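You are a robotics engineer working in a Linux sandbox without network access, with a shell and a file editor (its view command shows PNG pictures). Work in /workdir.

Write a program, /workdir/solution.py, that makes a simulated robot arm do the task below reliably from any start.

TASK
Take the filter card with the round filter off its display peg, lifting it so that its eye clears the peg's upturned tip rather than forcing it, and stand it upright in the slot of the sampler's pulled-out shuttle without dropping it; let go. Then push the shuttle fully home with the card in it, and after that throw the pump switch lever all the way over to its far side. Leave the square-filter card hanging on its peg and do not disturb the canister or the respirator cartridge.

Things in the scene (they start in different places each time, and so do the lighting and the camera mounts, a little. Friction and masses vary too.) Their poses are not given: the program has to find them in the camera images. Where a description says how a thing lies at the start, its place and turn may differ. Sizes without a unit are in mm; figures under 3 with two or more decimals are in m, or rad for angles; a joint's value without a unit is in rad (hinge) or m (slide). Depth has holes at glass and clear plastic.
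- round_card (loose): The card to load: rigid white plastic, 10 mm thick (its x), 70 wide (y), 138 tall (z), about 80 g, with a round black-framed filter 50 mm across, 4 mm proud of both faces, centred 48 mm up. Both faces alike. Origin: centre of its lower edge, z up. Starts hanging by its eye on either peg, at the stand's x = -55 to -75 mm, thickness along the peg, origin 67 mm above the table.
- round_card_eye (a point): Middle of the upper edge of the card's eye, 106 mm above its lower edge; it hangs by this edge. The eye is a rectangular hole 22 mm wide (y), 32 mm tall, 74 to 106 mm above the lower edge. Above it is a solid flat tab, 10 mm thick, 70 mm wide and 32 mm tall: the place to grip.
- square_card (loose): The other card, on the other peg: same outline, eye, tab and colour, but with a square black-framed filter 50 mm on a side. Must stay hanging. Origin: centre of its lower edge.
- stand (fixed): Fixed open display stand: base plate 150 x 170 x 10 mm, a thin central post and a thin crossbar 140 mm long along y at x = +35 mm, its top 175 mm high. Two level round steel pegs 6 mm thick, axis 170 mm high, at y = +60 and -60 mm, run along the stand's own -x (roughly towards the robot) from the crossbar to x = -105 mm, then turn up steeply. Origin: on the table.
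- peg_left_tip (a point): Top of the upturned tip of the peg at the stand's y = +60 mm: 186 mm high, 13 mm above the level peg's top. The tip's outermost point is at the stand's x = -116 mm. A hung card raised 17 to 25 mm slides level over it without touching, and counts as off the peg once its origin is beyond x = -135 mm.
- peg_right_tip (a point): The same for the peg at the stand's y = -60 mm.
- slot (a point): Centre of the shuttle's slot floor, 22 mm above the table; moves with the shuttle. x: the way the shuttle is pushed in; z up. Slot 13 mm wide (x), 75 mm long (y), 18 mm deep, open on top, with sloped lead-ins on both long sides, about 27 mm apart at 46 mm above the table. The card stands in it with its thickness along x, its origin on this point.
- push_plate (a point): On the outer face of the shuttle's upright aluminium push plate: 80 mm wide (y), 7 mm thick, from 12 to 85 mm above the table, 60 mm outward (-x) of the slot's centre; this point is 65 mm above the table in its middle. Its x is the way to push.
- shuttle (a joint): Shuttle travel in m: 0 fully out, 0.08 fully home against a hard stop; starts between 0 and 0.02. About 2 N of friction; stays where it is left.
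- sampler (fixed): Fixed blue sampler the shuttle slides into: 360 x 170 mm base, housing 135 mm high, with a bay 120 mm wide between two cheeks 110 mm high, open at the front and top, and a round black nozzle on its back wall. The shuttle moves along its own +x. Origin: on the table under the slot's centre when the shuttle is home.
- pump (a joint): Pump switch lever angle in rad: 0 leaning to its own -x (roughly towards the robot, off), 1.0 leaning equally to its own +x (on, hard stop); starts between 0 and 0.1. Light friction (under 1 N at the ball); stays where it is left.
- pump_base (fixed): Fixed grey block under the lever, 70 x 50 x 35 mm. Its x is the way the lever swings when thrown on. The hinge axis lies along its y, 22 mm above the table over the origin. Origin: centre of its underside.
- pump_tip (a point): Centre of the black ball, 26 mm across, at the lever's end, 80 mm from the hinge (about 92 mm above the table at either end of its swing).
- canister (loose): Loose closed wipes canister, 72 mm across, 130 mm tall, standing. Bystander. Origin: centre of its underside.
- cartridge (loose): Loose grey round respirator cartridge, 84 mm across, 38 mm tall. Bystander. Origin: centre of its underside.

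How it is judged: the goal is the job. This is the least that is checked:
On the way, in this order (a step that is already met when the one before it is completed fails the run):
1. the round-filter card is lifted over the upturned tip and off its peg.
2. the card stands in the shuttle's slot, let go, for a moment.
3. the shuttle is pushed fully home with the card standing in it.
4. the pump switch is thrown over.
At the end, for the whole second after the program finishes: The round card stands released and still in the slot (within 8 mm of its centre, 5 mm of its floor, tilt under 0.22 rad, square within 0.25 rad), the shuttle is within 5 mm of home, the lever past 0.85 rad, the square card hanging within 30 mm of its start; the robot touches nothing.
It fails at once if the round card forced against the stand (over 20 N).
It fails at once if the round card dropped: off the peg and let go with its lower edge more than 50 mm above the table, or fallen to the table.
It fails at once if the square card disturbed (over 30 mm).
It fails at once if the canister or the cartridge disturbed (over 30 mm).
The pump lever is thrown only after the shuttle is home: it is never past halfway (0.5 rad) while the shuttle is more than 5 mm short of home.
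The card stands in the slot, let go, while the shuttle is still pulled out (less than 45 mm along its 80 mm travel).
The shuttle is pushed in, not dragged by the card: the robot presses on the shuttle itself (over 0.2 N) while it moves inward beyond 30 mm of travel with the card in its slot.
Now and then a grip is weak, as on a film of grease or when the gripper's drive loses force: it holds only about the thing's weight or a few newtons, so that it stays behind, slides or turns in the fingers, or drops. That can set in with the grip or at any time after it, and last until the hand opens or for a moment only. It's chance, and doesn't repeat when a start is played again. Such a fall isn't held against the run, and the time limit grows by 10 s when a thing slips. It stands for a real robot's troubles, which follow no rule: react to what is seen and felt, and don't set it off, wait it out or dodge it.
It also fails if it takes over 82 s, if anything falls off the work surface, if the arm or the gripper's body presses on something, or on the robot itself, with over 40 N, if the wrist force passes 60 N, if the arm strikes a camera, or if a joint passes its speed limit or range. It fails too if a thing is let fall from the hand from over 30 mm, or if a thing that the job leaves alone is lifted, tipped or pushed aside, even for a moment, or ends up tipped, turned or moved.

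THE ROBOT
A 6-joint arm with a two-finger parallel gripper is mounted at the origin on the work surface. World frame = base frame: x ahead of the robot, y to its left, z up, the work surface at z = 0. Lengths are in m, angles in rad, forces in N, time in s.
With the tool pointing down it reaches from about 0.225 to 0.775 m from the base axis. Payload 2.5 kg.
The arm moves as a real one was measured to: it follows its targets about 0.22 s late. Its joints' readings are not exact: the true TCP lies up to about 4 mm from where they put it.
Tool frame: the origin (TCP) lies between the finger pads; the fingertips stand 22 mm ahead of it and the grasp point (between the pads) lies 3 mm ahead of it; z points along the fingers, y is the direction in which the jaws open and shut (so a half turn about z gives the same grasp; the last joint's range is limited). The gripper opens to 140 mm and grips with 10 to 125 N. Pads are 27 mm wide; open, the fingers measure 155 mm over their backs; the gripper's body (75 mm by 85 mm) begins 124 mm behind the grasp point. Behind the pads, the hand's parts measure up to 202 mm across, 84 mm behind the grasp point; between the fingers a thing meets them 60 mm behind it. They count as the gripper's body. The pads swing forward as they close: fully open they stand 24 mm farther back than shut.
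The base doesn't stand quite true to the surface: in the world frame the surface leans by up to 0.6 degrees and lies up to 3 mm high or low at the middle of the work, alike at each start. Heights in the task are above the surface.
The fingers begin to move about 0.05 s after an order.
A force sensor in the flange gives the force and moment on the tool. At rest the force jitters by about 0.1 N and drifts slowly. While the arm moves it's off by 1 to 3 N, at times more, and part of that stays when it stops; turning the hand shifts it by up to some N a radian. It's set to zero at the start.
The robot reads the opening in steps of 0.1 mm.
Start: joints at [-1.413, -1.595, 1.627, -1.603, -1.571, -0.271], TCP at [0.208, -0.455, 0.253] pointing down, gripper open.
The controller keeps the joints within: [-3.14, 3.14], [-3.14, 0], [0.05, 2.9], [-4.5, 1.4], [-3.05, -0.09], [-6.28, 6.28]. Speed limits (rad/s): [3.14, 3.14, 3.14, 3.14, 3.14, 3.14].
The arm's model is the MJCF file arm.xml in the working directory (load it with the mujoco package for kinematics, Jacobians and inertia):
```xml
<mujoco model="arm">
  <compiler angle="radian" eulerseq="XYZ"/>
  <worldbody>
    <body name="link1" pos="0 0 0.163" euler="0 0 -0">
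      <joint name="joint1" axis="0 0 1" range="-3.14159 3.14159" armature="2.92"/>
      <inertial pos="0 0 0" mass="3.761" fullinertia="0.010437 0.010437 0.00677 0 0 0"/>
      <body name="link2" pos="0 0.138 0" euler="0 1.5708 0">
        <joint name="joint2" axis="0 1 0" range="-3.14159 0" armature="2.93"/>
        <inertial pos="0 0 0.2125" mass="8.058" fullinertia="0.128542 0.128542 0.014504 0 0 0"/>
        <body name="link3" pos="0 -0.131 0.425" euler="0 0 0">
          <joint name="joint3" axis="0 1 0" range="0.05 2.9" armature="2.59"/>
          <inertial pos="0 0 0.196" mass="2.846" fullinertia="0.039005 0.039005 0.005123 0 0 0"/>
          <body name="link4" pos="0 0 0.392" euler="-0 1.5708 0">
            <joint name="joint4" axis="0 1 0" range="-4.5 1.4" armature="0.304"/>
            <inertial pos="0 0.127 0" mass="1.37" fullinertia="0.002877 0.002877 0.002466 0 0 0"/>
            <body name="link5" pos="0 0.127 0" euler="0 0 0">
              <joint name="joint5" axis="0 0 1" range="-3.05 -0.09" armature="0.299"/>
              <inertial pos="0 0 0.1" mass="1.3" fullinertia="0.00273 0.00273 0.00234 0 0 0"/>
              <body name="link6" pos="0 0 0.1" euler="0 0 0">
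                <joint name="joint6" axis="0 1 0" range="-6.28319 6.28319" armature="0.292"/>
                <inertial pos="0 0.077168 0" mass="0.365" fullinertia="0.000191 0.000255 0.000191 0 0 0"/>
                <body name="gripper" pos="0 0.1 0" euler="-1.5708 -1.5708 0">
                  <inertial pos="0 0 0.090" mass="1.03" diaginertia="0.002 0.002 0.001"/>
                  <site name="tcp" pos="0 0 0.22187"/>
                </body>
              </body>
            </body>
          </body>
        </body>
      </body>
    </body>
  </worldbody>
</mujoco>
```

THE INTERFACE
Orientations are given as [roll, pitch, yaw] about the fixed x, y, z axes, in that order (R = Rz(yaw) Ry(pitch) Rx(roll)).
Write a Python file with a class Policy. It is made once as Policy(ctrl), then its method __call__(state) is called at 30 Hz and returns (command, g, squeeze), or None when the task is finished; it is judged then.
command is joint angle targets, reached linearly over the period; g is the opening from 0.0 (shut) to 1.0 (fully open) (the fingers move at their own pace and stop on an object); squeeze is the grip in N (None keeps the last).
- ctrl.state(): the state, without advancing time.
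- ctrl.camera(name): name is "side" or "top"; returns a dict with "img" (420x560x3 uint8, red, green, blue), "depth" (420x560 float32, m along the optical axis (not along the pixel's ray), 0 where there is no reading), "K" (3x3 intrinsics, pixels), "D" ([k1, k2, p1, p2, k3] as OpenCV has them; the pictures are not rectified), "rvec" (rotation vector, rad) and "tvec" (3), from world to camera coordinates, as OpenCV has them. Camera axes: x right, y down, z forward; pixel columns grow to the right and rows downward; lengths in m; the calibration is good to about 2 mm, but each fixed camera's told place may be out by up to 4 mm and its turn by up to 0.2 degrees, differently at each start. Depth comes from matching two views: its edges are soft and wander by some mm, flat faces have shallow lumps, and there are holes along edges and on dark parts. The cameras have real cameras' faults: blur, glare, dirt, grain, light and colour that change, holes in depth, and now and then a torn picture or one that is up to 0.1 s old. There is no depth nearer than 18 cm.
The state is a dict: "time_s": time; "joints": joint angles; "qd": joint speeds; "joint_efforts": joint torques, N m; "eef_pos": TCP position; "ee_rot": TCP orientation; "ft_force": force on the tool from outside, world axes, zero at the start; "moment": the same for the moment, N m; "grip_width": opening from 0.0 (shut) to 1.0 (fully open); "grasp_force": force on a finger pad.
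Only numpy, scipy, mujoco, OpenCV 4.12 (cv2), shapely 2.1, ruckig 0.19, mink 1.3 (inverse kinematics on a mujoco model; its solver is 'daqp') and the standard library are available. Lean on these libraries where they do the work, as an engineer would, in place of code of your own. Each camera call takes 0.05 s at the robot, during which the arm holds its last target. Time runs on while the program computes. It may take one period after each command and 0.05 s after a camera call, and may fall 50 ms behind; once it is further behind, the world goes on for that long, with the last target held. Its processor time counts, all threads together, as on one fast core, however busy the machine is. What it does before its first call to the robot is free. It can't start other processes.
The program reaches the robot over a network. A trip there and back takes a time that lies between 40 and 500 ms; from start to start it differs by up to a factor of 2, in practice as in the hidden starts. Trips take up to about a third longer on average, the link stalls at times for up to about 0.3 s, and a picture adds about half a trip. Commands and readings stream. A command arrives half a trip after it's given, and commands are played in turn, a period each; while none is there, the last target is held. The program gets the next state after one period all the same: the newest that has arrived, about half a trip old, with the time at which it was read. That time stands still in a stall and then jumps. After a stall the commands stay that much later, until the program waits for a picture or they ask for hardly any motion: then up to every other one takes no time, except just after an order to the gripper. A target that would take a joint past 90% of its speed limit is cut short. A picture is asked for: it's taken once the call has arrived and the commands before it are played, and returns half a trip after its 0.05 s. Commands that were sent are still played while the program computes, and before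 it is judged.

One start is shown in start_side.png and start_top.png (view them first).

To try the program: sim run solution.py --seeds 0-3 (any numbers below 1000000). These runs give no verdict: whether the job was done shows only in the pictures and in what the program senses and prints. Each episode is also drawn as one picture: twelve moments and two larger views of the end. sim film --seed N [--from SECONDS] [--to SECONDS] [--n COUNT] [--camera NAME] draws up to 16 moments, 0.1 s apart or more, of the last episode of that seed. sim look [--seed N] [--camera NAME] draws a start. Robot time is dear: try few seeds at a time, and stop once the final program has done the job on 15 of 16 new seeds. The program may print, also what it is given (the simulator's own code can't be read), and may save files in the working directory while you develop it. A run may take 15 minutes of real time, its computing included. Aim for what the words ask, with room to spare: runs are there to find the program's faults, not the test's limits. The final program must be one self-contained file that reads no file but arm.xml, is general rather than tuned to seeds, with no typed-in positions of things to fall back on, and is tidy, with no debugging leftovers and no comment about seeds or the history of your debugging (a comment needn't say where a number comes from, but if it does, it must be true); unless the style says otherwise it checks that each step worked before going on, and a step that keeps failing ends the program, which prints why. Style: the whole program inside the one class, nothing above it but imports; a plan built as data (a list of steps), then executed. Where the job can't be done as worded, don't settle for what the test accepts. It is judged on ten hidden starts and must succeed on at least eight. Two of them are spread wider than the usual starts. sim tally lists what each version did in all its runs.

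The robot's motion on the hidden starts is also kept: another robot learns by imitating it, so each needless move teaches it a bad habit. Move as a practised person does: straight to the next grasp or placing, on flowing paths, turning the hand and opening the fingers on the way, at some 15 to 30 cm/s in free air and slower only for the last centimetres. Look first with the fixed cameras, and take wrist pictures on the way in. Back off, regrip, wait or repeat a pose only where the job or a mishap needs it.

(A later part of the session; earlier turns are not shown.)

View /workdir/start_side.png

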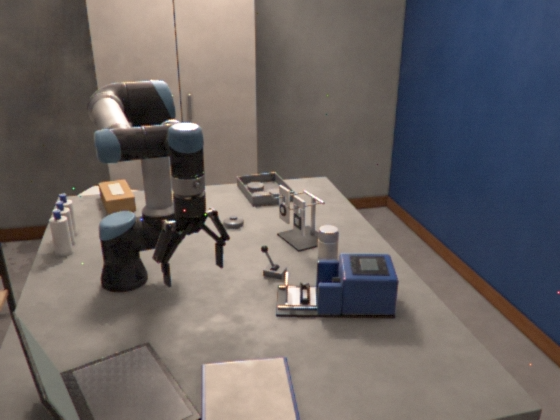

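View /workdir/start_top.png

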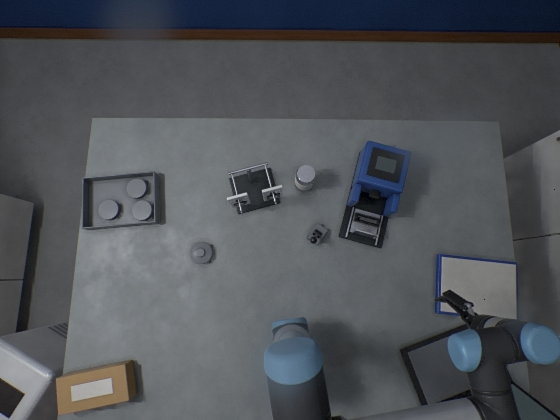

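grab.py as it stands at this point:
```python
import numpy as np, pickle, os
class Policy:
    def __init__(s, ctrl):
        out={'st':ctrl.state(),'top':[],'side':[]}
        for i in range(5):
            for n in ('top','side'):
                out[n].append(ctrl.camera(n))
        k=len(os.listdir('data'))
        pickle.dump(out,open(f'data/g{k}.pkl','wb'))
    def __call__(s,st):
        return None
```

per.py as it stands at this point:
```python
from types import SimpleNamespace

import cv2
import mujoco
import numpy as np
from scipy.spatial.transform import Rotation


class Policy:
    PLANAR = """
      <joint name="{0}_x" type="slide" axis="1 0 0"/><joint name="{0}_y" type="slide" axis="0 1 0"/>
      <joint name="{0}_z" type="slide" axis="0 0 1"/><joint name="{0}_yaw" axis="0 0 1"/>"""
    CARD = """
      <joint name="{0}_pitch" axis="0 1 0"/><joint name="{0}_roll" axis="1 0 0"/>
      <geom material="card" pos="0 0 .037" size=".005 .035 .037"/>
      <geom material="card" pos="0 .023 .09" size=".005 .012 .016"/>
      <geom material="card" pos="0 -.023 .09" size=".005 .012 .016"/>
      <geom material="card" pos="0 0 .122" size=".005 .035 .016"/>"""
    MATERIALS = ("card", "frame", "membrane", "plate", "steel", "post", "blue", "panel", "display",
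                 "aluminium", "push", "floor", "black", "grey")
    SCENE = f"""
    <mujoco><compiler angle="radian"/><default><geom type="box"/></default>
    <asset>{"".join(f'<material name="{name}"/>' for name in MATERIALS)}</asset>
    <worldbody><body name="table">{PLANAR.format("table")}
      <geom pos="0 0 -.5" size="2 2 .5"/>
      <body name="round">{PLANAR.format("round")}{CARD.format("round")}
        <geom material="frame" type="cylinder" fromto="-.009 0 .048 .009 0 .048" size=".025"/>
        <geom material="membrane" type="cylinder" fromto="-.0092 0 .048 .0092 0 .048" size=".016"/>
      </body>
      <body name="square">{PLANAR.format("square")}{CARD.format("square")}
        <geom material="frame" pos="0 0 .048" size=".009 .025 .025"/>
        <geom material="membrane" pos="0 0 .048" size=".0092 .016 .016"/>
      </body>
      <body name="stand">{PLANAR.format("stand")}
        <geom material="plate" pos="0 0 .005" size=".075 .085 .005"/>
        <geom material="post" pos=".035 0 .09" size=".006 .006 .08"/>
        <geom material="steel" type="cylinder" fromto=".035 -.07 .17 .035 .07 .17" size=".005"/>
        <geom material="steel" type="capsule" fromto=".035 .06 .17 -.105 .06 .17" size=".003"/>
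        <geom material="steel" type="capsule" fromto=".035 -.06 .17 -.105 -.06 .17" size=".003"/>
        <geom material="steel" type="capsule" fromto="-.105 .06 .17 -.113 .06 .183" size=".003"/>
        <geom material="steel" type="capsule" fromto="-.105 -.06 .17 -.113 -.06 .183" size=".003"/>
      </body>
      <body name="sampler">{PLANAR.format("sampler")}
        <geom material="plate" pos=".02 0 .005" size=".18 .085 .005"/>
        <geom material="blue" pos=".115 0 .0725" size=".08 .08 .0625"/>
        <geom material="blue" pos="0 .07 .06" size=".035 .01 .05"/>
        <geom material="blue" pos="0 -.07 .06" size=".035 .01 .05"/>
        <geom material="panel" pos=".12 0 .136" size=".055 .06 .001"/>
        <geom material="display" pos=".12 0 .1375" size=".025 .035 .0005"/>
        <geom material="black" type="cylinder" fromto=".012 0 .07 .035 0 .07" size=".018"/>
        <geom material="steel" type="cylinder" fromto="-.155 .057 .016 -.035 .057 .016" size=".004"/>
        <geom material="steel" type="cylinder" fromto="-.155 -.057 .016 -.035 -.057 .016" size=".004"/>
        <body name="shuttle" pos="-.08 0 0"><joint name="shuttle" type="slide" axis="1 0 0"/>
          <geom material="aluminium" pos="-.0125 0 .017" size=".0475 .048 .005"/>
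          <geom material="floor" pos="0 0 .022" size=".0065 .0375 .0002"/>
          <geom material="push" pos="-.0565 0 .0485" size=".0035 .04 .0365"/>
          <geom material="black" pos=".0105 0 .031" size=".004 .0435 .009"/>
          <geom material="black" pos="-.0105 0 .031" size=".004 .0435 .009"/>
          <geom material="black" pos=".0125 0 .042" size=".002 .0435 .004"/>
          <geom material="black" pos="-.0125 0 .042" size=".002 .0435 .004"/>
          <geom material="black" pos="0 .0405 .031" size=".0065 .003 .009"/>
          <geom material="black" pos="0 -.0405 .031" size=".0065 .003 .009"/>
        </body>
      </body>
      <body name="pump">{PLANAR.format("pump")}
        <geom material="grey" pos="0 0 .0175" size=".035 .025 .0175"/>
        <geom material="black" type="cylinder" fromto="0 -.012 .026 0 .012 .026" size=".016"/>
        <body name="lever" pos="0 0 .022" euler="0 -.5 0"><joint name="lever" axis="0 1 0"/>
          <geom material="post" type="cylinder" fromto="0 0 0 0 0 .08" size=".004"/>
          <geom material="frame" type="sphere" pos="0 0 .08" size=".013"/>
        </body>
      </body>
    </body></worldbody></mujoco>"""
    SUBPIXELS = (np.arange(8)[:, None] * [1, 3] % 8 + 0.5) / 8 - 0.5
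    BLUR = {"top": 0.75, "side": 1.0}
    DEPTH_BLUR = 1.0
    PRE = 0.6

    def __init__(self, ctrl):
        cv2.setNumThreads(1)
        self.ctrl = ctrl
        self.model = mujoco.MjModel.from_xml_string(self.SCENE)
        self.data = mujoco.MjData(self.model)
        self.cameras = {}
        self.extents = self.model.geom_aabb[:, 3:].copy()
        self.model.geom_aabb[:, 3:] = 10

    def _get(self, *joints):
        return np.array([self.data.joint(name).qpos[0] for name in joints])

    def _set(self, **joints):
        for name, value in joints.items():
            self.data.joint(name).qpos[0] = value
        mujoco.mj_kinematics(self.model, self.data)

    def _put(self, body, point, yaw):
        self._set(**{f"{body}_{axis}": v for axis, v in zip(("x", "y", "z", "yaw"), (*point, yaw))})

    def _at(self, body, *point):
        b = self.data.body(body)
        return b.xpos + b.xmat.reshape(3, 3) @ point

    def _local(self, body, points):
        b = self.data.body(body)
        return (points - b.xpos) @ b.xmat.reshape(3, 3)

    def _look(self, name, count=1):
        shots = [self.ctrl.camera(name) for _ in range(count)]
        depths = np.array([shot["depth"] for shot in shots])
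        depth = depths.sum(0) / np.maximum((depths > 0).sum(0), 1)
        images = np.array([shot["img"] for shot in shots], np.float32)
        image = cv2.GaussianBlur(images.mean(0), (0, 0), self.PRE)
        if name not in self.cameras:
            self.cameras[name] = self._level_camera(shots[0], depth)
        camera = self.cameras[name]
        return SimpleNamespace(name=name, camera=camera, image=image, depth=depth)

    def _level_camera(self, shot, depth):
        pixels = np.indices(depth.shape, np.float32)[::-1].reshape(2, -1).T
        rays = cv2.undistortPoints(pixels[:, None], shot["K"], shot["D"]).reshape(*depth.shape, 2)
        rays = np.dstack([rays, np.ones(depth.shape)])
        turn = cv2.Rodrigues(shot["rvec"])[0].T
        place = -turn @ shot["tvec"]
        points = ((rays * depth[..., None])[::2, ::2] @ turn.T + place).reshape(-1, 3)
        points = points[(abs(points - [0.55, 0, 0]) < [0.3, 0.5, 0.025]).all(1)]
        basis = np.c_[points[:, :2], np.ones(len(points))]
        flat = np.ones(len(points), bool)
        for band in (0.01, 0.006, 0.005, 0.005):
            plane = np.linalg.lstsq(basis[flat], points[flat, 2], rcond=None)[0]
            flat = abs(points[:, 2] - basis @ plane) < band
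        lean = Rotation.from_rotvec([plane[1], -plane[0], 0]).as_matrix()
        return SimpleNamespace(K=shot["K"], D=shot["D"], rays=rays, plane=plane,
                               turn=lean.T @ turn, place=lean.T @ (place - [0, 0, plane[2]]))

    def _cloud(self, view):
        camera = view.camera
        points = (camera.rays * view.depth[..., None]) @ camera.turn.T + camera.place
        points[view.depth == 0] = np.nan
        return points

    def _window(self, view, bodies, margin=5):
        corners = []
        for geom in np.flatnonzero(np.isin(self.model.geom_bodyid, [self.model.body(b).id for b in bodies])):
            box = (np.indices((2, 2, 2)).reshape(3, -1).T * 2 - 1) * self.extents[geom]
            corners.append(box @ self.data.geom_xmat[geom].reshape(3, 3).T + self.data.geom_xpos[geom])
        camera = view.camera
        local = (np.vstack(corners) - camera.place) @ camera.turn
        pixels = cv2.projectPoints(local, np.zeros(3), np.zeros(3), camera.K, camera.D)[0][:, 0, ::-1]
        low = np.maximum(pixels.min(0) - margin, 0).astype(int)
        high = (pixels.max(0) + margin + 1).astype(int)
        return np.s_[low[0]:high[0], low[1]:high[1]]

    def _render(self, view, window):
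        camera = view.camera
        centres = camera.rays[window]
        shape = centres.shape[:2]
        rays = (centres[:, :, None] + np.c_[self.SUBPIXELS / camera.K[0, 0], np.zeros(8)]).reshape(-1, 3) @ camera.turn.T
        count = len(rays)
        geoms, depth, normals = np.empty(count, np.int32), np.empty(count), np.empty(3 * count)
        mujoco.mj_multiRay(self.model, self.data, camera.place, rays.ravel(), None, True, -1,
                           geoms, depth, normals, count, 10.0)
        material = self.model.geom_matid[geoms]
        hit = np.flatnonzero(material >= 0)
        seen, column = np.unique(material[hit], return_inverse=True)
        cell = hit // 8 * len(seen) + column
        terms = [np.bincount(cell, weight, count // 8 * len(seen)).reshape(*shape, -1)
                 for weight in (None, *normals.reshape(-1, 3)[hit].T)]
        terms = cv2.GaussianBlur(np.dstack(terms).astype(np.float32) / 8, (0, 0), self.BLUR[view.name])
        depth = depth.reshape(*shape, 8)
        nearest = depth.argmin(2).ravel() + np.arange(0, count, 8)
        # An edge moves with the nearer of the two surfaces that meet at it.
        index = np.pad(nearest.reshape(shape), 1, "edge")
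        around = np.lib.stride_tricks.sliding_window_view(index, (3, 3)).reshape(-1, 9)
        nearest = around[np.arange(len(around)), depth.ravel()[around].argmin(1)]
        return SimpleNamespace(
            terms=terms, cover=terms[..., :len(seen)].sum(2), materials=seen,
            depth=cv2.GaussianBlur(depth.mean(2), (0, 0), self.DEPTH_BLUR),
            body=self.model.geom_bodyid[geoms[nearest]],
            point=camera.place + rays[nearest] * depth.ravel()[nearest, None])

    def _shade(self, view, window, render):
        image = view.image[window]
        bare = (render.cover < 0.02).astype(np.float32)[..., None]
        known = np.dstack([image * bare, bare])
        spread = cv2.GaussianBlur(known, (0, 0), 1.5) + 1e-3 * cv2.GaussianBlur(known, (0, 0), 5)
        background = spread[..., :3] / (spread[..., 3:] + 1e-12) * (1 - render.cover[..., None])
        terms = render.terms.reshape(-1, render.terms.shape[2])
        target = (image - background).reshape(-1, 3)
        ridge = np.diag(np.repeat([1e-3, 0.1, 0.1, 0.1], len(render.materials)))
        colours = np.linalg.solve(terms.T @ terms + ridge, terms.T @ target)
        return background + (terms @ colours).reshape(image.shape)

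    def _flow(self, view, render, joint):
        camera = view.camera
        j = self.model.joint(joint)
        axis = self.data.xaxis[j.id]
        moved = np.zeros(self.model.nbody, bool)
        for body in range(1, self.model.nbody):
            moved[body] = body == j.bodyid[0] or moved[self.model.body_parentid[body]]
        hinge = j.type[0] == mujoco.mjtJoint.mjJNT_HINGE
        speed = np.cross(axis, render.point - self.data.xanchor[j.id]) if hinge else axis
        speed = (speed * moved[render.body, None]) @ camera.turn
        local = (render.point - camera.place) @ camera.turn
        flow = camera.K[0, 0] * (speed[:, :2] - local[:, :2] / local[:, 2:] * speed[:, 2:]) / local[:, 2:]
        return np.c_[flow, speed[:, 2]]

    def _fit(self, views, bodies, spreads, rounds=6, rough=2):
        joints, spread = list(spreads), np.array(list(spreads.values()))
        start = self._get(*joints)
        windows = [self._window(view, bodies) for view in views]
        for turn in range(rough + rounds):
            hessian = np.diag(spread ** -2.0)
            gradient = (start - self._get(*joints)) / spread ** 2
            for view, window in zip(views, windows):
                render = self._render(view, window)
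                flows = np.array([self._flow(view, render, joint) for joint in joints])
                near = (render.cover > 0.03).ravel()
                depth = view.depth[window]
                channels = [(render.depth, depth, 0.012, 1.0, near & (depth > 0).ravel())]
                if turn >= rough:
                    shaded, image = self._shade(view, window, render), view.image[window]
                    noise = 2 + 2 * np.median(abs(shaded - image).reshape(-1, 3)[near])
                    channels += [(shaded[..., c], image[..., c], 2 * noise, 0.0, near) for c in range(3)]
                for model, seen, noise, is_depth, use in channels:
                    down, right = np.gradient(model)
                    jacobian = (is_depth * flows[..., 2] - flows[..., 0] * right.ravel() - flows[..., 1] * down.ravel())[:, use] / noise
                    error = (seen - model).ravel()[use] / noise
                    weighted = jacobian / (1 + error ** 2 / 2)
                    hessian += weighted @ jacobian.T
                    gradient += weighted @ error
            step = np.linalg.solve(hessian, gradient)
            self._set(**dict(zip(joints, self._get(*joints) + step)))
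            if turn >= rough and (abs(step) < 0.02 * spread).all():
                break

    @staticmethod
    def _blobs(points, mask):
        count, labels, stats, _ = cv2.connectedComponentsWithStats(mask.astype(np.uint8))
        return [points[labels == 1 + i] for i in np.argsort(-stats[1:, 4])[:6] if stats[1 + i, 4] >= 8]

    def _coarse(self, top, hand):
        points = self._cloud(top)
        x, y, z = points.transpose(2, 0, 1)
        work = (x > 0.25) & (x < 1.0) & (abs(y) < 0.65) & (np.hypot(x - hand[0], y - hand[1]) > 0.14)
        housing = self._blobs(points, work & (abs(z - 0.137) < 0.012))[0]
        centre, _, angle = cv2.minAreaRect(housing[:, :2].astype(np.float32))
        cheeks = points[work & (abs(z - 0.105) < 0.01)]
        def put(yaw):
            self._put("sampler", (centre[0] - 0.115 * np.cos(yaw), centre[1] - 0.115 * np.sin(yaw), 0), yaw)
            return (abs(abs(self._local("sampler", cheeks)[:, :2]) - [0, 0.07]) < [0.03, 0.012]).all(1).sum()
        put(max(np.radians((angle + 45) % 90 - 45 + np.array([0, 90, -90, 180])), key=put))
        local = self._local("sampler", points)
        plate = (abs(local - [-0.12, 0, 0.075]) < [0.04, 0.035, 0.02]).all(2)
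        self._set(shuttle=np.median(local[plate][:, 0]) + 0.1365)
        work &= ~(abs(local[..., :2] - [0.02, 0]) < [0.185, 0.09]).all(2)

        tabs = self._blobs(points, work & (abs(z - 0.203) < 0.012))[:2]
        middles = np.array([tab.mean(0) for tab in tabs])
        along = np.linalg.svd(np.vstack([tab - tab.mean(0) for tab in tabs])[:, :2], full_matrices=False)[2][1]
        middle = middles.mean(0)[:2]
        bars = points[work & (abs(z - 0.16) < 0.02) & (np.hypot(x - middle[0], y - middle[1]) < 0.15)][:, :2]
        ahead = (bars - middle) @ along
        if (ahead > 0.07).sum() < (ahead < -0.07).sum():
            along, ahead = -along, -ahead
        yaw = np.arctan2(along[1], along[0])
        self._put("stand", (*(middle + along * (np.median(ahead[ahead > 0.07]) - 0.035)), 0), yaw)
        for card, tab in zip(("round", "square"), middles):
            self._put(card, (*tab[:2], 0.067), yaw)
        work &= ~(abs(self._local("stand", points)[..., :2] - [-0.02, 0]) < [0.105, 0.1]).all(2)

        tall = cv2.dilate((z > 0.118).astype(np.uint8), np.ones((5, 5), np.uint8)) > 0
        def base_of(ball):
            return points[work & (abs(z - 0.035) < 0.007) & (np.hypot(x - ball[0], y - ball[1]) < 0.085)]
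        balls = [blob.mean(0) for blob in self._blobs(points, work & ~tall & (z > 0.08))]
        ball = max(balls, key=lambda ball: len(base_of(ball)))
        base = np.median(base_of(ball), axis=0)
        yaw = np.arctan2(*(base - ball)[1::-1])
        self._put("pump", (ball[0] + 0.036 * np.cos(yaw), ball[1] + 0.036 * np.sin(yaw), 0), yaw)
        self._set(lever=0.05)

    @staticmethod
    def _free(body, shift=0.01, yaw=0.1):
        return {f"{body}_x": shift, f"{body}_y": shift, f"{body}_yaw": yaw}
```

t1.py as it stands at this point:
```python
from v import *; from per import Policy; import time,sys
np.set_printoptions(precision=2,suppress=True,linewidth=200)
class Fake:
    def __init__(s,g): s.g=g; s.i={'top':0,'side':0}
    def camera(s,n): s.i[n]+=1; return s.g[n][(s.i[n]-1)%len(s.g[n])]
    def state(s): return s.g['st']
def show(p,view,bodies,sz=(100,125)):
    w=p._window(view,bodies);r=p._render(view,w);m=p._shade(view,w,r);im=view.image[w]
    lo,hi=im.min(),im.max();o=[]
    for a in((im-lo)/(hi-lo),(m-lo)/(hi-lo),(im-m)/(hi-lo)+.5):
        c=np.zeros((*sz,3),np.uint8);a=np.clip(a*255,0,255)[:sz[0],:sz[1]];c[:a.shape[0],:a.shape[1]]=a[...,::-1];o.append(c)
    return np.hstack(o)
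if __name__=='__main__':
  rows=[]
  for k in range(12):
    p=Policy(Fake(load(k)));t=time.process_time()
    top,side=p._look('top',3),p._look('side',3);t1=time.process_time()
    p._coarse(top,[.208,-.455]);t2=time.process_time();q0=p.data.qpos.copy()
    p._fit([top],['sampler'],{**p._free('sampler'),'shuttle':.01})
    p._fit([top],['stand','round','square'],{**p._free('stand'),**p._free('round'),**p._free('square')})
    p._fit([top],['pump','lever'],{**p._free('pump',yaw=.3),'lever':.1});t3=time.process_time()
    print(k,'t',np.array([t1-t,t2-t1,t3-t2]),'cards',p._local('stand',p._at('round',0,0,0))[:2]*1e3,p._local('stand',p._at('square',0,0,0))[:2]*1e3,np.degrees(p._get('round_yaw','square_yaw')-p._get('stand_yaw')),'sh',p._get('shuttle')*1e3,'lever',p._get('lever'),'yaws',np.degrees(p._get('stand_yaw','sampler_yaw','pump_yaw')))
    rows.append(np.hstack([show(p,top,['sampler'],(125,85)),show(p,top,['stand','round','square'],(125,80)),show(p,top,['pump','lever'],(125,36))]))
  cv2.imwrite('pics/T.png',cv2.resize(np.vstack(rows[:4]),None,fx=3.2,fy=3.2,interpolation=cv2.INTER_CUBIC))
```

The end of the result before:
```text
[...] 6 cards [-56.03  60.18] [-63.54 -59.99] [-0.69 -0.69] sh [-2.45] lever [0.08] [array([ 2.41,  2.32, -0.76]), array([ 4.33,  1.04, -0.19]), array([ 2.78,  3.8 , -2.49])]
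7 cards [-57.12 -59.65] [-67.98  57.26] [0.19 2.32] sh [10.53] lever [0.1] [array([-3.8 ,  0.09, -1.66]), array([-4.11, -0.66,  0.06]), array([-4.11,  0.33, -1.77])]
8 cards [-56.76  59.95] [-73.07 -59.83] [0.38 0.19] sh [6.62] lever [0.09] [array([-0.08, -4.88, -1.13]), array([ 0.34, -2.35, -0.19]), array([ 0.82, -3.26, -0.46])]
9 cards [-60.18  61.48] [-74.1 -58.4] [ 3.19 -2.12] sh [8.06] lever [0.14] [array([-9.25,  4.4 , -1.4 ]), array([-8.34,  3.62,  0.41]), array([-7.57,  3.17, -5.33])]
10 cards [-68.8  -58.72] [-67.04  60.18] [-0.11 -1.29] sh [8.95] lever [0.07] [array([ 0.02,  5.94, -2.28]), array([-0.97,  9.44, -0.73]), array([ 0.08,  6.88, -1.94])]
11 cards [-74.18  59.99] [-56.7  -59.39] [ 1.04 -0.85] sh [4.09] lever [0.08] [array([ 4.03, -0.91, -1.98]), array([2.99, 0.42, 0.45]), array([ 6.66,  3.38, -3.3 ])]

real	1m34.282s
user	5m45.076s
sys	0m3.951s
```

```bash
cd /workdir; sed -i 's/range(5)/range(4)/' grab.py; sim run grab.py --seeds 12-35 | grep -c ran
python - <<'E'
s=open('per.py').read()
for a,b in [('pos=".02 0 .005" size=".18 .085 .005"','pos=".019 0 .006" size=".18 .085 .006"'),
('size=".08 .08 .0625"','size=".08 .082 .0625"'),
('pos="0 .07 .06" size=".035 .01 .05"','pos=".001 .071 .06" size=".035 .011 .05"'),
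('pos="0 -.07 .06" size=".035 .01 .05"','pos=".001 -.071 .06" size=".035 .011 .05"'),
('pos=".12 0 .136" size=".055 .06 .001"','pos=".12 0 .137" size=".054 .06 .002"'),
('pos=".12 0 .1375" size=".025 .035 .0005"','pos=".119 0 .139" size=".0255 .0355 .0005"'),
('fromto=".012 0 .07 .035 0 .07" size=".018"','fromto=".011 0 .07 .035 0 .07" size=".021"'),
('fromto="-.155 .057 .016 -.035 .057 .016" size=".004"','fromto="-.15 .058 .019 -.038 .058 .019" size=".005"'),
('fromto="-.155 -.057 .016 -.035 -.057 .016" size=".004"','fromto="-.15 -.058 .019 -.038 -.058 .019" size=".005"'),
('size=".0475 .048 .005"','size=".0475 .05 .005"'),
('.0105 0 .031" size=".004 .0435 .009"','.011 0 .031" size=".0045 .046 .009"'),
('size=".002 .0435 .004"','size=".003 .044 .004"'),
('.0405 .031" size=".0065 .003 .009"','.0415 .031" size=".0065 .004 .009"'),
('.0092 0 .048" size=".016"','.0092 0 .048" size=".014"'),('size=".0092 .016 .016"','size=".0092 .014 .014"'),
('pos="0 0 .005" size=".075 .085 .005"','pos="-.005 0 .005" size=".075 .085 .005"'),
('.035 .07 .17" size=".005"','.035 .07 .17" size=".004"'),
('fromto="0 -.012 .026 0 .012 .026" size=".016"','fromto="0 -.016 .024 0 .016 .024" size=".017"'),('0 0 .08" size=".004"','0 0 .08" size=".005"'),
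('"top": 0.75, "side": 1.0','"top": 0.7, "side": 0.9'),
('<geom material="card"','<geom material="{0}"'),('("card", "frame"','("round", "square", "frame"')]:
    assert a in s,a
    s=s.replace(a,b)
s=s.replace("0.012, 1.0, near","self.DN if turn >= rough else 0.012, 1.0, near").replace("    PRE = 0.6","    PRE = 0.6\n    DN = 0.012")
open('per.py','w').write(s)
E
cat > t3.py <<'E'
from t1 import *
from multiprocessing import Pool
import glob
def go(a):
    k,DN=a
    p=Policy(Fake(load(k)));p.DN=DN
    top,side=p._look('top',4),p._look('side',3)
    p._coarse(top,[.208,-.455])
    C=['round','square']
    p._fit([top],['sampler'],{**p._free('sampler'),'shuttle':.01})
    p._fit([top],['stand']+C,{**p._free('stand'),**p._free('round'),**p._free('square')})
    p._fit([top],['pump','lever'],{**p._free('pump',yaw=.3),'lever':.1})
    loc=sorted([p._local('stand',p._at(c,0,0,0)) for c in C],key=lambda a:-a[1]);yaw=p._get('stand_yaw')[0]
    spots=[p._at('stand',l[0],np.sign(l[1])*.06,.067) for l in loc]
    for c,s in zip(C,spots):p._put(c,s,yaw)
    p._fit([side],['sampler'],dict(table_x=.01,table_y=.01,table_z=.003));p._fit([side],['stand']+C,dict(table_x=.005,table_y=.005,table_z=.003),rough=0);off=p._get('table_x','table_y','table_z')
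    ev=[];ims=[]
    for v in(top,side):
        E=[]
        for order in(C,C[::-1]):
            p._put('table',(0,0,0),0)
            for c,s in zip(order,spots):p._put(c,s,yaw)
            if v is side:p._put('table',off,0)
            if not E:w=p._window(v,C,3)
            p._fit([v],C,{f'{c}_{a}':s for c in C for a,s in(('x',.001),('y',.001),('z',.001),('yaw',.01))},rounds=3,rough=0)
            r=p._render(v,w);E.append(((p._shade(v,w,r)-v.image[w]).mean(2),r))
            ims.append(show(p,v,C,(60,70))[:,:140 if order is C else 140][:,(0 if order is C else 70):])
        ms=[r.terms[...,list(r.materials).index(2)] for e,r in E];m=cv2.dilate((np.maximum(*ms)>.05).astype(np.uint8),np.ones((3,3)))>0
        a,b=[(e[m]**2).mean() for e,r in E];ev.append(np.log(b/a))
    return k,np.array(ev),np.array([loc[0][1]-.06,loc[1][1]+.06])*1e3,p._get('shuttle')[0]*1e3,p._get('lever')[0],np.hstack(ims)
if __name__=='__main__':
  n=len(glob.glob('data/g*'))
  with Pool(4) as pool:
    for DN in(.012,.05):
        R=pool.map(go,[(k,DN) for k in range(n)])
        Y=np.array([r[2] for r in R]);print(DN,Y.mean(0),Y.std(0),(Y[:,0]-Y[:,1]).std())
  for r in R:print(*r[:3],round(r[3],1),round(r[4],2))
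  R.sort(key=lambda r:abs(r[1].sum()));print([r[0] for r in R[:6]])
  cv2.imwrite('pics/T.png',cv2.resize(np.vstack([r[-1] for r in R[:6]]),None,fx=4.5,fy=4.5,interpolation=cv2.INTER_CUBIC))
E
OPENBLAS_NUM_THREADS=1 python t3.py
```

View /workdir/pics/T.png

```text
24
0.012 [0.03 0.07] [0.93 0.87] 1.2543606111741437
0.05 [-0.27  0.11] [0.77 0.71] 0.7893373635299961
0 [-0.35 -0.93] [-0.33 -0.9 ] 5.5 0.09
1 [-0.52 -1.08] [0.8  0.46] 2.6 0.09
2 [-0.42 -0.8 ] [-0.26  0.72] 12.7 0.09
3 [0.68 0.24] [0.17 1.03] 5.6 0.13
4 [-0.12 -0.19] [1.2  1.58] 8.1 0.15
5 [-0.11 -0.7 ] [0.47 0.44] 8.0 0.08
6 [0.9  1.41] [0.09 0.25] -1.6 0.08
7 [-0.29 -0.53] [-1.36 -0.1 ] 10.9 0.11
8 [0.5  1.43] [-1.45 -0.55] 7.0 0.08
9 [0.24 0.27] [1.6  1.07] 9.0 0.14
10 [-0.48 -1.  ] [-0.31  0.5 ] 9.5 0.05
11 [ 0.1  -0.03] [-0.61  0.89] 5.9 0.1
12 [-0.15 -0.17] [-1.05 -0.3 ] 12.2 0.12
13 [-0.03 -1.18] [-1.56  0.33] -3.1 0.13
14 [0.1  0.54] [-1.23 -1.09] -3.6 0.08
15 [0.2 0.7] [-0.68 -0.49] 6.9 0.1
16 [-0.16 -0.42] [ 0.1 -0.5] -1.9 0.09
17 [0.52 0.31] [0.32 0.53] 7.9 0.08
18 [0.79 0.44] [0.2 0.9] 9.1 0.13
19 [0.21 0.15] [-0.02 -0.41] 3.3 0.13
20 [0.84 1.17] [-0.36 -0.1 ] -5.2 0.06
21 [0.16 0.04] [-1.36  0.19] -2.6 0.08
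22 [0.3  0.79] [0.71 0.52] -4.4 0.03
23 [-0.17 -0.55] [0.16 0.46] 5.7 0.11
24 [-0.05 -0.53] [0.14 0.5 ] 1.5 0.1
25 [-0.17 -0.48] [-0.27 -1.04] -0.4 0.06
26 [-0.15 -0.33] [-0.56  0.17] 8.3 0.11
27 [0.51 1.37] [-1.25 -0.18] 11.0 0.07
28 [-0.17 -0.35] [-0.2 -0.2] 4.3 0.07
29 [0.16 0.29] [-0.61 -1.77] 8.5 0.06
30 [-0.16 -0.57] [1.07 0.63] 1.2 0.09
31 [-0.49 -0.81] [-0.25 -0.81] 1.1 0.11
32 [ 0.11 -0.02] [-1.25  1.26] -1.3 0.05
33 [-0.88 -0.95] [-0.74  0.32] -3.0 0.14
34 [0.15 0.32] [-0.54 -0.08] -4.6 0.1
35 [0.6  1.29] [-0.59 -0.1 ] 6.6 0.09
[11, 32, 21, 12, 4, 19]
```

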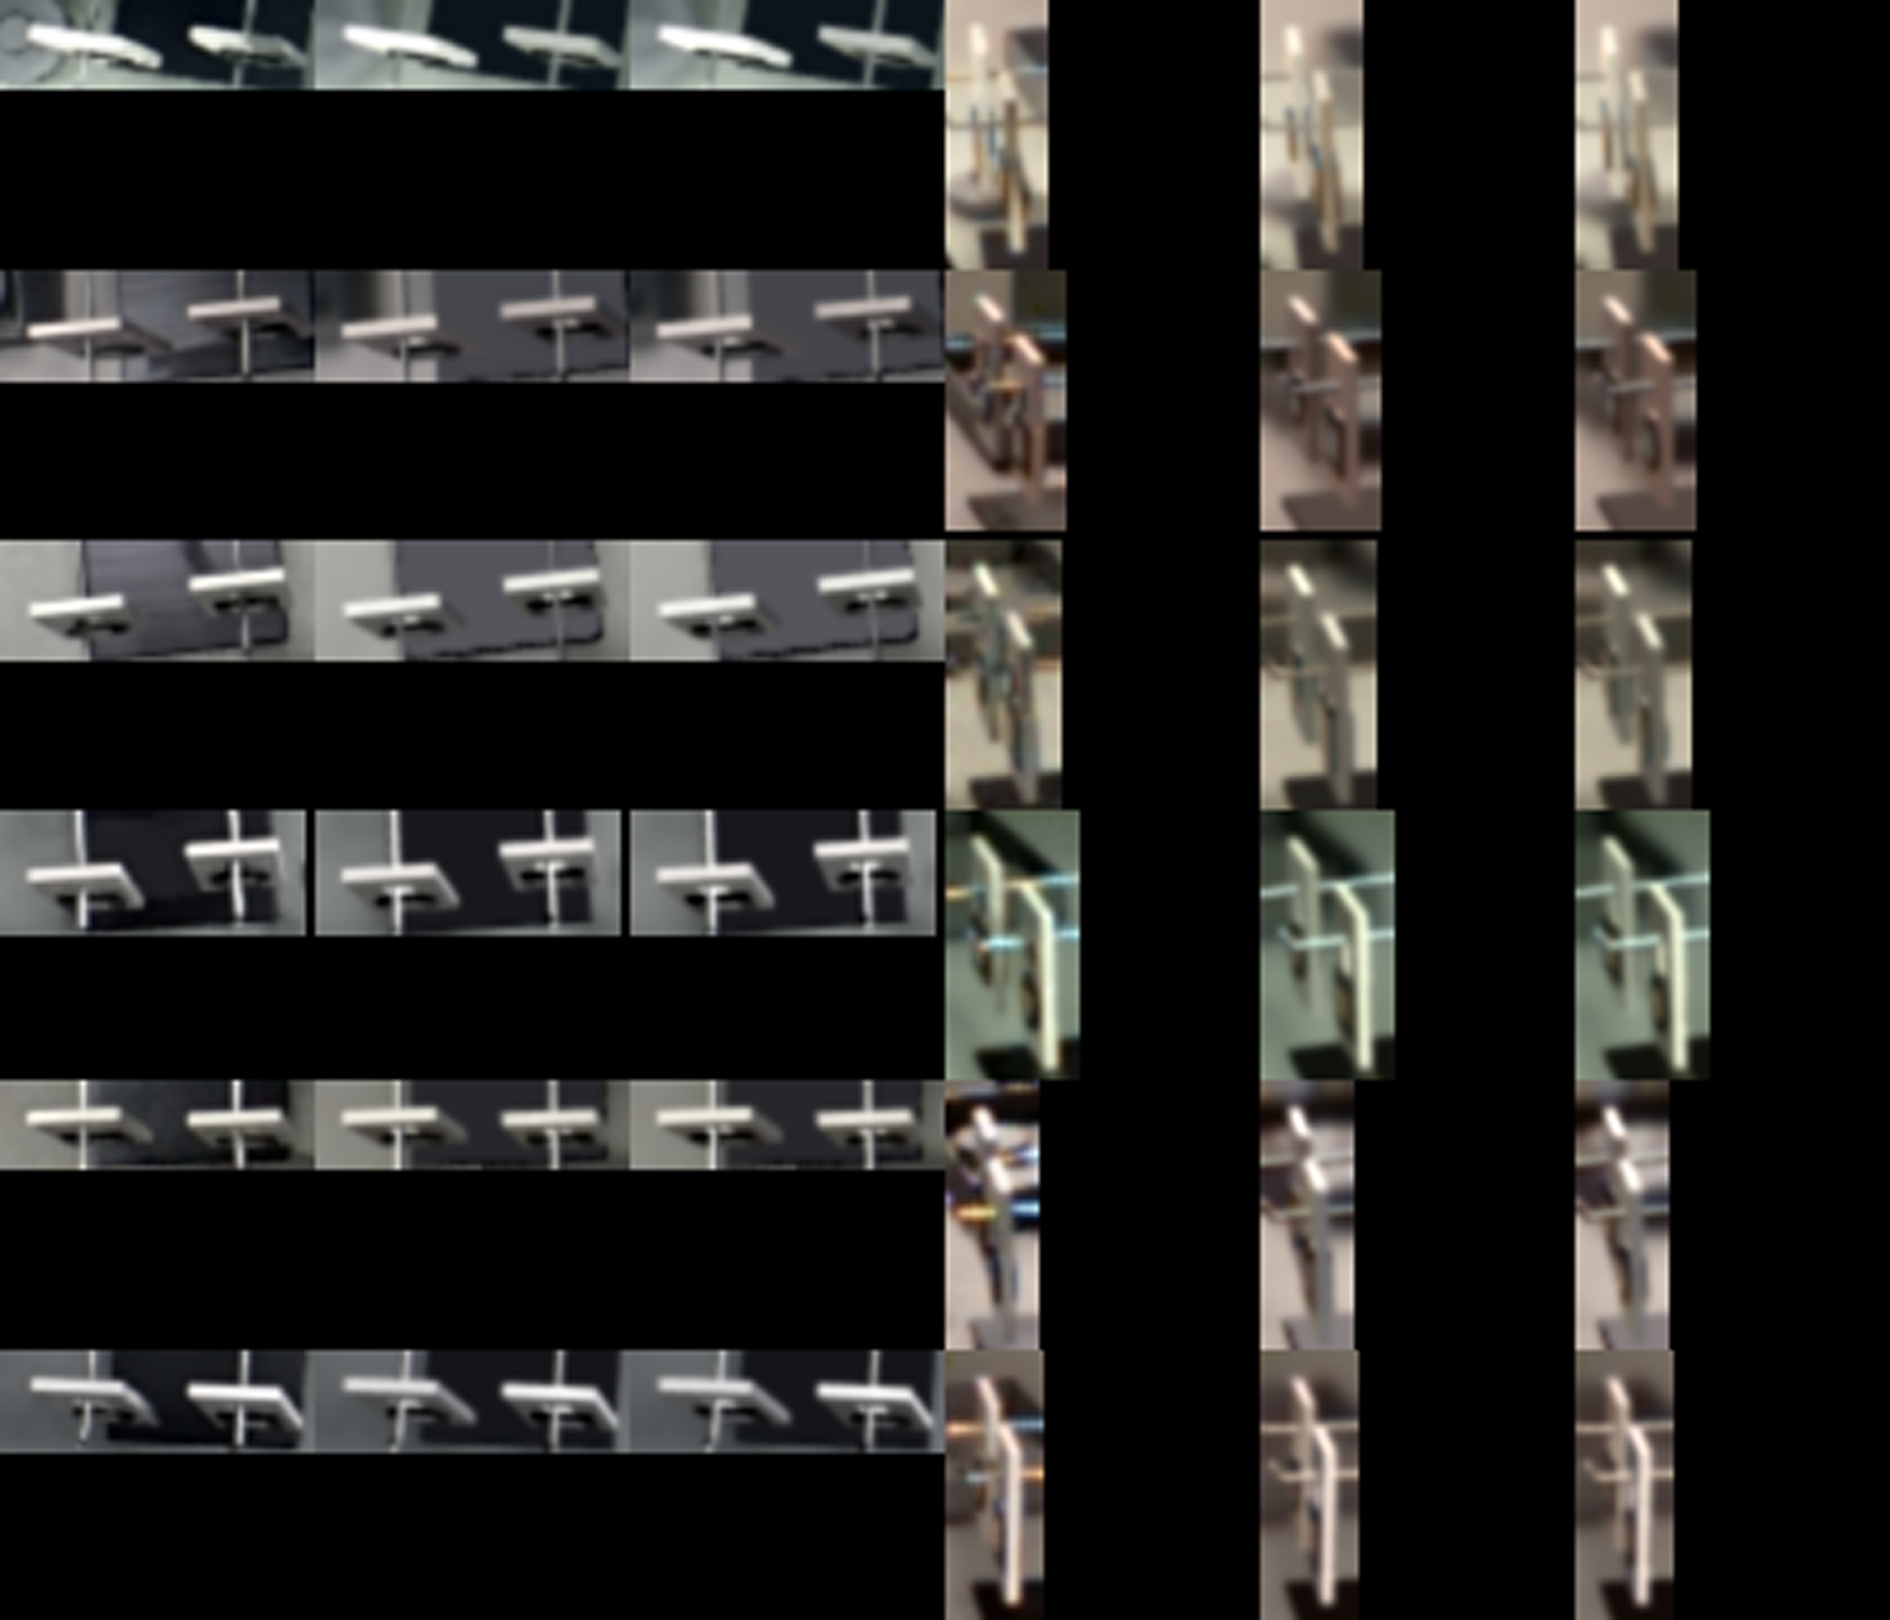

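```bash
cd /workdir; python - <<'E'
s=open('per.py').read()
s=s.replace('''<body name="sampler">{PLANAR.format("sampler")}''','''<body name="sampler">{PLANAR.format("sampler")}<frame pos=".005 0 0">''').replace('''size=".005"/>
        <body name="shuttle"''','''size=".005"/></frame>
        <body name="shuttle"''').replace("0.115 * np","0.12 * np").replace("DN = 0.012","DN = 0.05")
open('per.py','w').write(s)
E
cat > t4.py <<'E'
from t1 import *
from multiprocessing import Pool
import glob,re
base=Policy.SCENE
def scene(o):
    s=base;extra=[]
    if o.get('eye'):
        s=s.replace('<geom material="round" pos="0 0 .122"','<geom material="eye" pos="0 0 .074" size=".0049 .011 .0002"/><geom material="round" pos="0 0 .122"').replace('<geom material="square" pos="0 0 .122"','<geom material="eye" pos="0 0 .074" size=".0049 .011 .0002"/><geom material="square" pos="0 0 .122"');extra+=['eye']
    if o.get('peg'):
        s=re.sub(r'material="steel"( type="capsule" fromto="\S+ \.06 )',r'material="pl"\1',s);s=re.sub(r'material="steel"( type="capsule" fromto="\S+ -\.06 )',r'material="pr"\1',s);extra+=['pl','pr']
    if o.get('mem')=='card':
        s=s.replace('material="membrane" type','material="round" type').replace('material="membrane" pos','material="square" pos')
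    if o.get('mem')=='sep':
        s=s.replace('material="membrane" type','material="m2" type');extra+=['m2']
    if 'mr' in o: s=s.replace('.048" size=".014"',f'.048" size="{o["mr"]}"').replace('.0092 .014 .014',f'.0092 {o["mr"]} {o["mr"]}')
    return s.replace('</asset>',''.join(f'<material name="{e}"/>' for e in extra)+'</asset>')
def go(a):
    k,o=a
    Policy.SCENE=scene(o)
    p=Policy(Fake(load(k)));p.PRE=o.get('pre',.6);p.BLUR={n:np.sqrt(b*b-.36+p.PRE**2) for n,b in Policy.BLUR.items()}
    top,side=p._look('top',o.get('n',3)),p._look('side',o.get('n',3))
    for v in(top,side): v.image=255*(v.image/255)**o.get('g',1)
    p._coarse(top,[.208,-.455])
    C=['round','square']
    p._fit([top],['sampler'],{**p._free('sampler'),'shuttle':.01})
    p._fit([top],['stand']+C,{**p._free('stand'),**p._free('round'),**p._free('square')})
    loc=sorted([p._local('stand',p._at(c,0,0,0)) for c in C],key=lambda a:-a[1]);yaw=p._get('stand_yaw')[0]
    spots=[p._at('stand',l[0],np.sign(l[1])*.06,.067) for l in loc]
    for c,s in zip(C,spots):p._put(c,s,yaw)
    p._fit([side],['sampler'],dict(table_x=.01,table_y=.01,table_z=.003));p._fit([side],['stand']+C,dict(table_x=.005,table_y=.005,table_z=.003),rough=0);off=p._get('table_x','table_y','table_z')
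    ev=[];ims=[]
    if o.get('noplate'): p.model.geom_matid[p.model.geom_matid==p.model.material('plate').id]=-1
    for v in(top,side):
        E=[]
        for order in(C,C[::-1]):
            p._put('table',(0,0,0),0)
            for c,s in zip(order,spots):p._put(c,s,yaw)
            if v is side:p._put('table',off,0)
            if not E:w=p._window(v,C,3)
            p._fit([v],C,{f'{c}_{a}':s*o.get('pri',1) for c in C for a,s in(('x',.001),('y',.001),('z',.001),('yaw',.01))},rounds=3,rough=0)
            r=p._render(v,w);E.append([r])
        ms=[r.terms[...,list(r.materials).index(2)] for r, in E];m=cv2.dilate((np.maximum(*ms)>.05).astype(np.uint8),np.ones((3,3)))>0
        cs=[]
        for r, in E:
            if o.get('loc'):
                image=v.image[w];bare=(r.cover<.02).astype(np.float32)[...,None];known=np.dstack([image*bare,bare])
                sp=cv2.GaussianBlur(known,(0,0),1.5)+1e-3*cv2.GaussianBlur(known,(0,0),5);bg=sp[...,:3]/(sp[...,3:]+1e-12)*(1-r.cover[...,None])
                wt=np.where(m,1,o['loc']).reshape(-1,1);T=r.terms.reshape(-1,r.terms.shape[2]);y=(image-bg).reshape(-1,3)
                col=np.linalg.solve(T.T@(T*wt)+np.diag(np.repeat([1e-3,.1,.1,.1],len(r.materials))),T.T@(y*wt));e=(T@col-y).reshape(image.shape)
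            else: e=p._shade(v,w,r)-v.image[w]
            e=e@[.25,.5,.25]
            if o.get('hp'): e=e-cv2.GaussianBlur(e,(0,0),o['hp'])
            cs.append((e[m]**2).mean())
        ev.append(np.log(cs[1]/cs[0]))
    return ev
if __name__=='__main__':
  n=len(glob.glob('data/g*'));truth=None
  with Pool(4) as pool:
    for o in eval(sys.argv[1]):
        R=np.array(pool.map(go,[(k,o) for k in range(n)]))
        if truth is None: truth=np.sign(R.sum(1))
        R*=truth[:,None];s=R.sum(1)
        print(o,'\n  top',np.sort(R[:,0])[:4],round(np.median(R[:,0]),2),'side',np.sort(R[:,1])[:4],round(np.median(R[:,1]),2),'sum',np.sort(s)[:5],np.argsort(s)[:5],flush=True)
E
OPENBLAS_NUM_THREADS=1 python t4.py "[{},dict(eye=1),dict(eye=1,peg=1),dict(eye=1,peg=1,g=2.2),dict(eye=1,peg=1,mem='card'),dict(eye=1,peg=1,mem='sep'),dict(eye=1,peg=1,loc=.1),dict(eye=1,peg=1,hp=2),dict(eye=1,peg=1,noplate=1),dict(eye=1,peg=1,pre=.4),dict(eye=1,peg=1,pre=.85),dict(eye=1,peg=1,mr=.016),dict(eye=1,peg=1,pri=.3)]"
```

```text
{} 
  top [0.04 0.04 0.09 0.12] 0.21 side [-0.04 -0.04  0.05  0.12] 0.54 sum [0.08 0.09 0.23 0.32 0.33] [11 32 21 12 19]
{'eye': 1} 
  top [0.08 0.08 0.09 0.09] 0.34 side [-0.09 -0.05  0.02  0.11] 0.54 sum [-0.    0.1   0.27  0.33  0.45] [11 32 21  4 29]
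{'eye': 1, 'peg': 1} 
  top [0.04 0.08 0.09 0.09] 0.34 side [-0.09 -0.05  0.07  0.09] 0.54 sum [0.   0.11 0.34 0.4  0.44] [11 32 21 29 26]
{'eye': 1, 'peg': 1, 'g': 2.2} 
  top [-0.01 -0.   -0.    0.04] 0.13 side [-0.09 -0.07  0.1   0.1 ] 0.57 sum [0.03 0.06 0.17 0.19 0.23] [11 32 29 26 19]
{'eye': 1, 'peg': 1, 'mem': 'card'} 
  top [0.07 0.08 0.09 0.09] 0.3 side [-0.12 -0.05  0.04  0.11] 0.54 sum [0.03 0.11 0.3  0.4  0.41] [11 32 21 29 19]
{'eye': 1, 'peg': 1, 'mem': 'sep'} 
  top [0.07 0.07 0.08 0.1 ] 0.35 side [-0.06 -0.03  0.07  0.1 ] 0.55 sum [0.12 0.15 0.35 0.38 0.46] [11 32 21 29 26]
{'eye': 1, 'peg': 1, 'loc': 0.1} 
  top [0.09 0.1  0.11 0.13] 0.4 side [-0.08 -0.07  0.06  0.09] 0.56 sum [0.02 0.09 0.44 0.45 0.5 ] [11 32 29 21 19]
{'eye': 1, 'peg': 1, 'hp': 2} 
  top [0.11 0.11 0.13 0.15] 0.42 side [-0.03  0.19  0.19  0.2 ] 0.58 sum [0.24 0.55 0.55 0.56 0.58] [32 26 28 21 11]
{'eye': 1, 'peg': 1, 'noplate': 1} 
  top [-0.04 -0.04  0.04  0.08] 0.4 side [-0.59 -0.42 -0.08  0.  ] 0.58 sum [-0.26 -0.12  0.03  0.4   0.41] [21 11 32 19 26]
{'eye': 1, 'peg': 1, 'pre': 0.4} 
  top [0.13 0.14 0.16 0.17] 0.39 side [0.02 0.09 0.1  0.12] 0.53 sum [0.24 0.3  0.41 0.41 0.43] [11 32 13 21 28]
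{'eye': 1, 'peg': 1, 'pre': 0.85} 
  top [0.01 0.02 0.03 0.04] 0.23 side [-0.53 -0.25 -0.17 -0.12] 0.44 sum [-0.41 -0.15 -0.05  0.03  0.05] [32 11 19 21 13]
{'eye': 1, 'peg': 1, 'mr': 0.016} 
  top [0.07 0.08 0.08 0.09] 0.32 side [-0.08 -0.04  0.07  0.09] 0.54 sum [0.01 0.11 0.34 0.39 0.43] [11 32 21 29 26]
{'eye': 1, 'peg': 1, 'pri': 0.3} 
  top [0.05 0.06 0.09 0.11] 0.34 side [-0.47 -0.14  0.13  0.16] 0.59 sum [-0.31 -0.03  0.38  0.41  0.43] [32 11 21 29 26]
```

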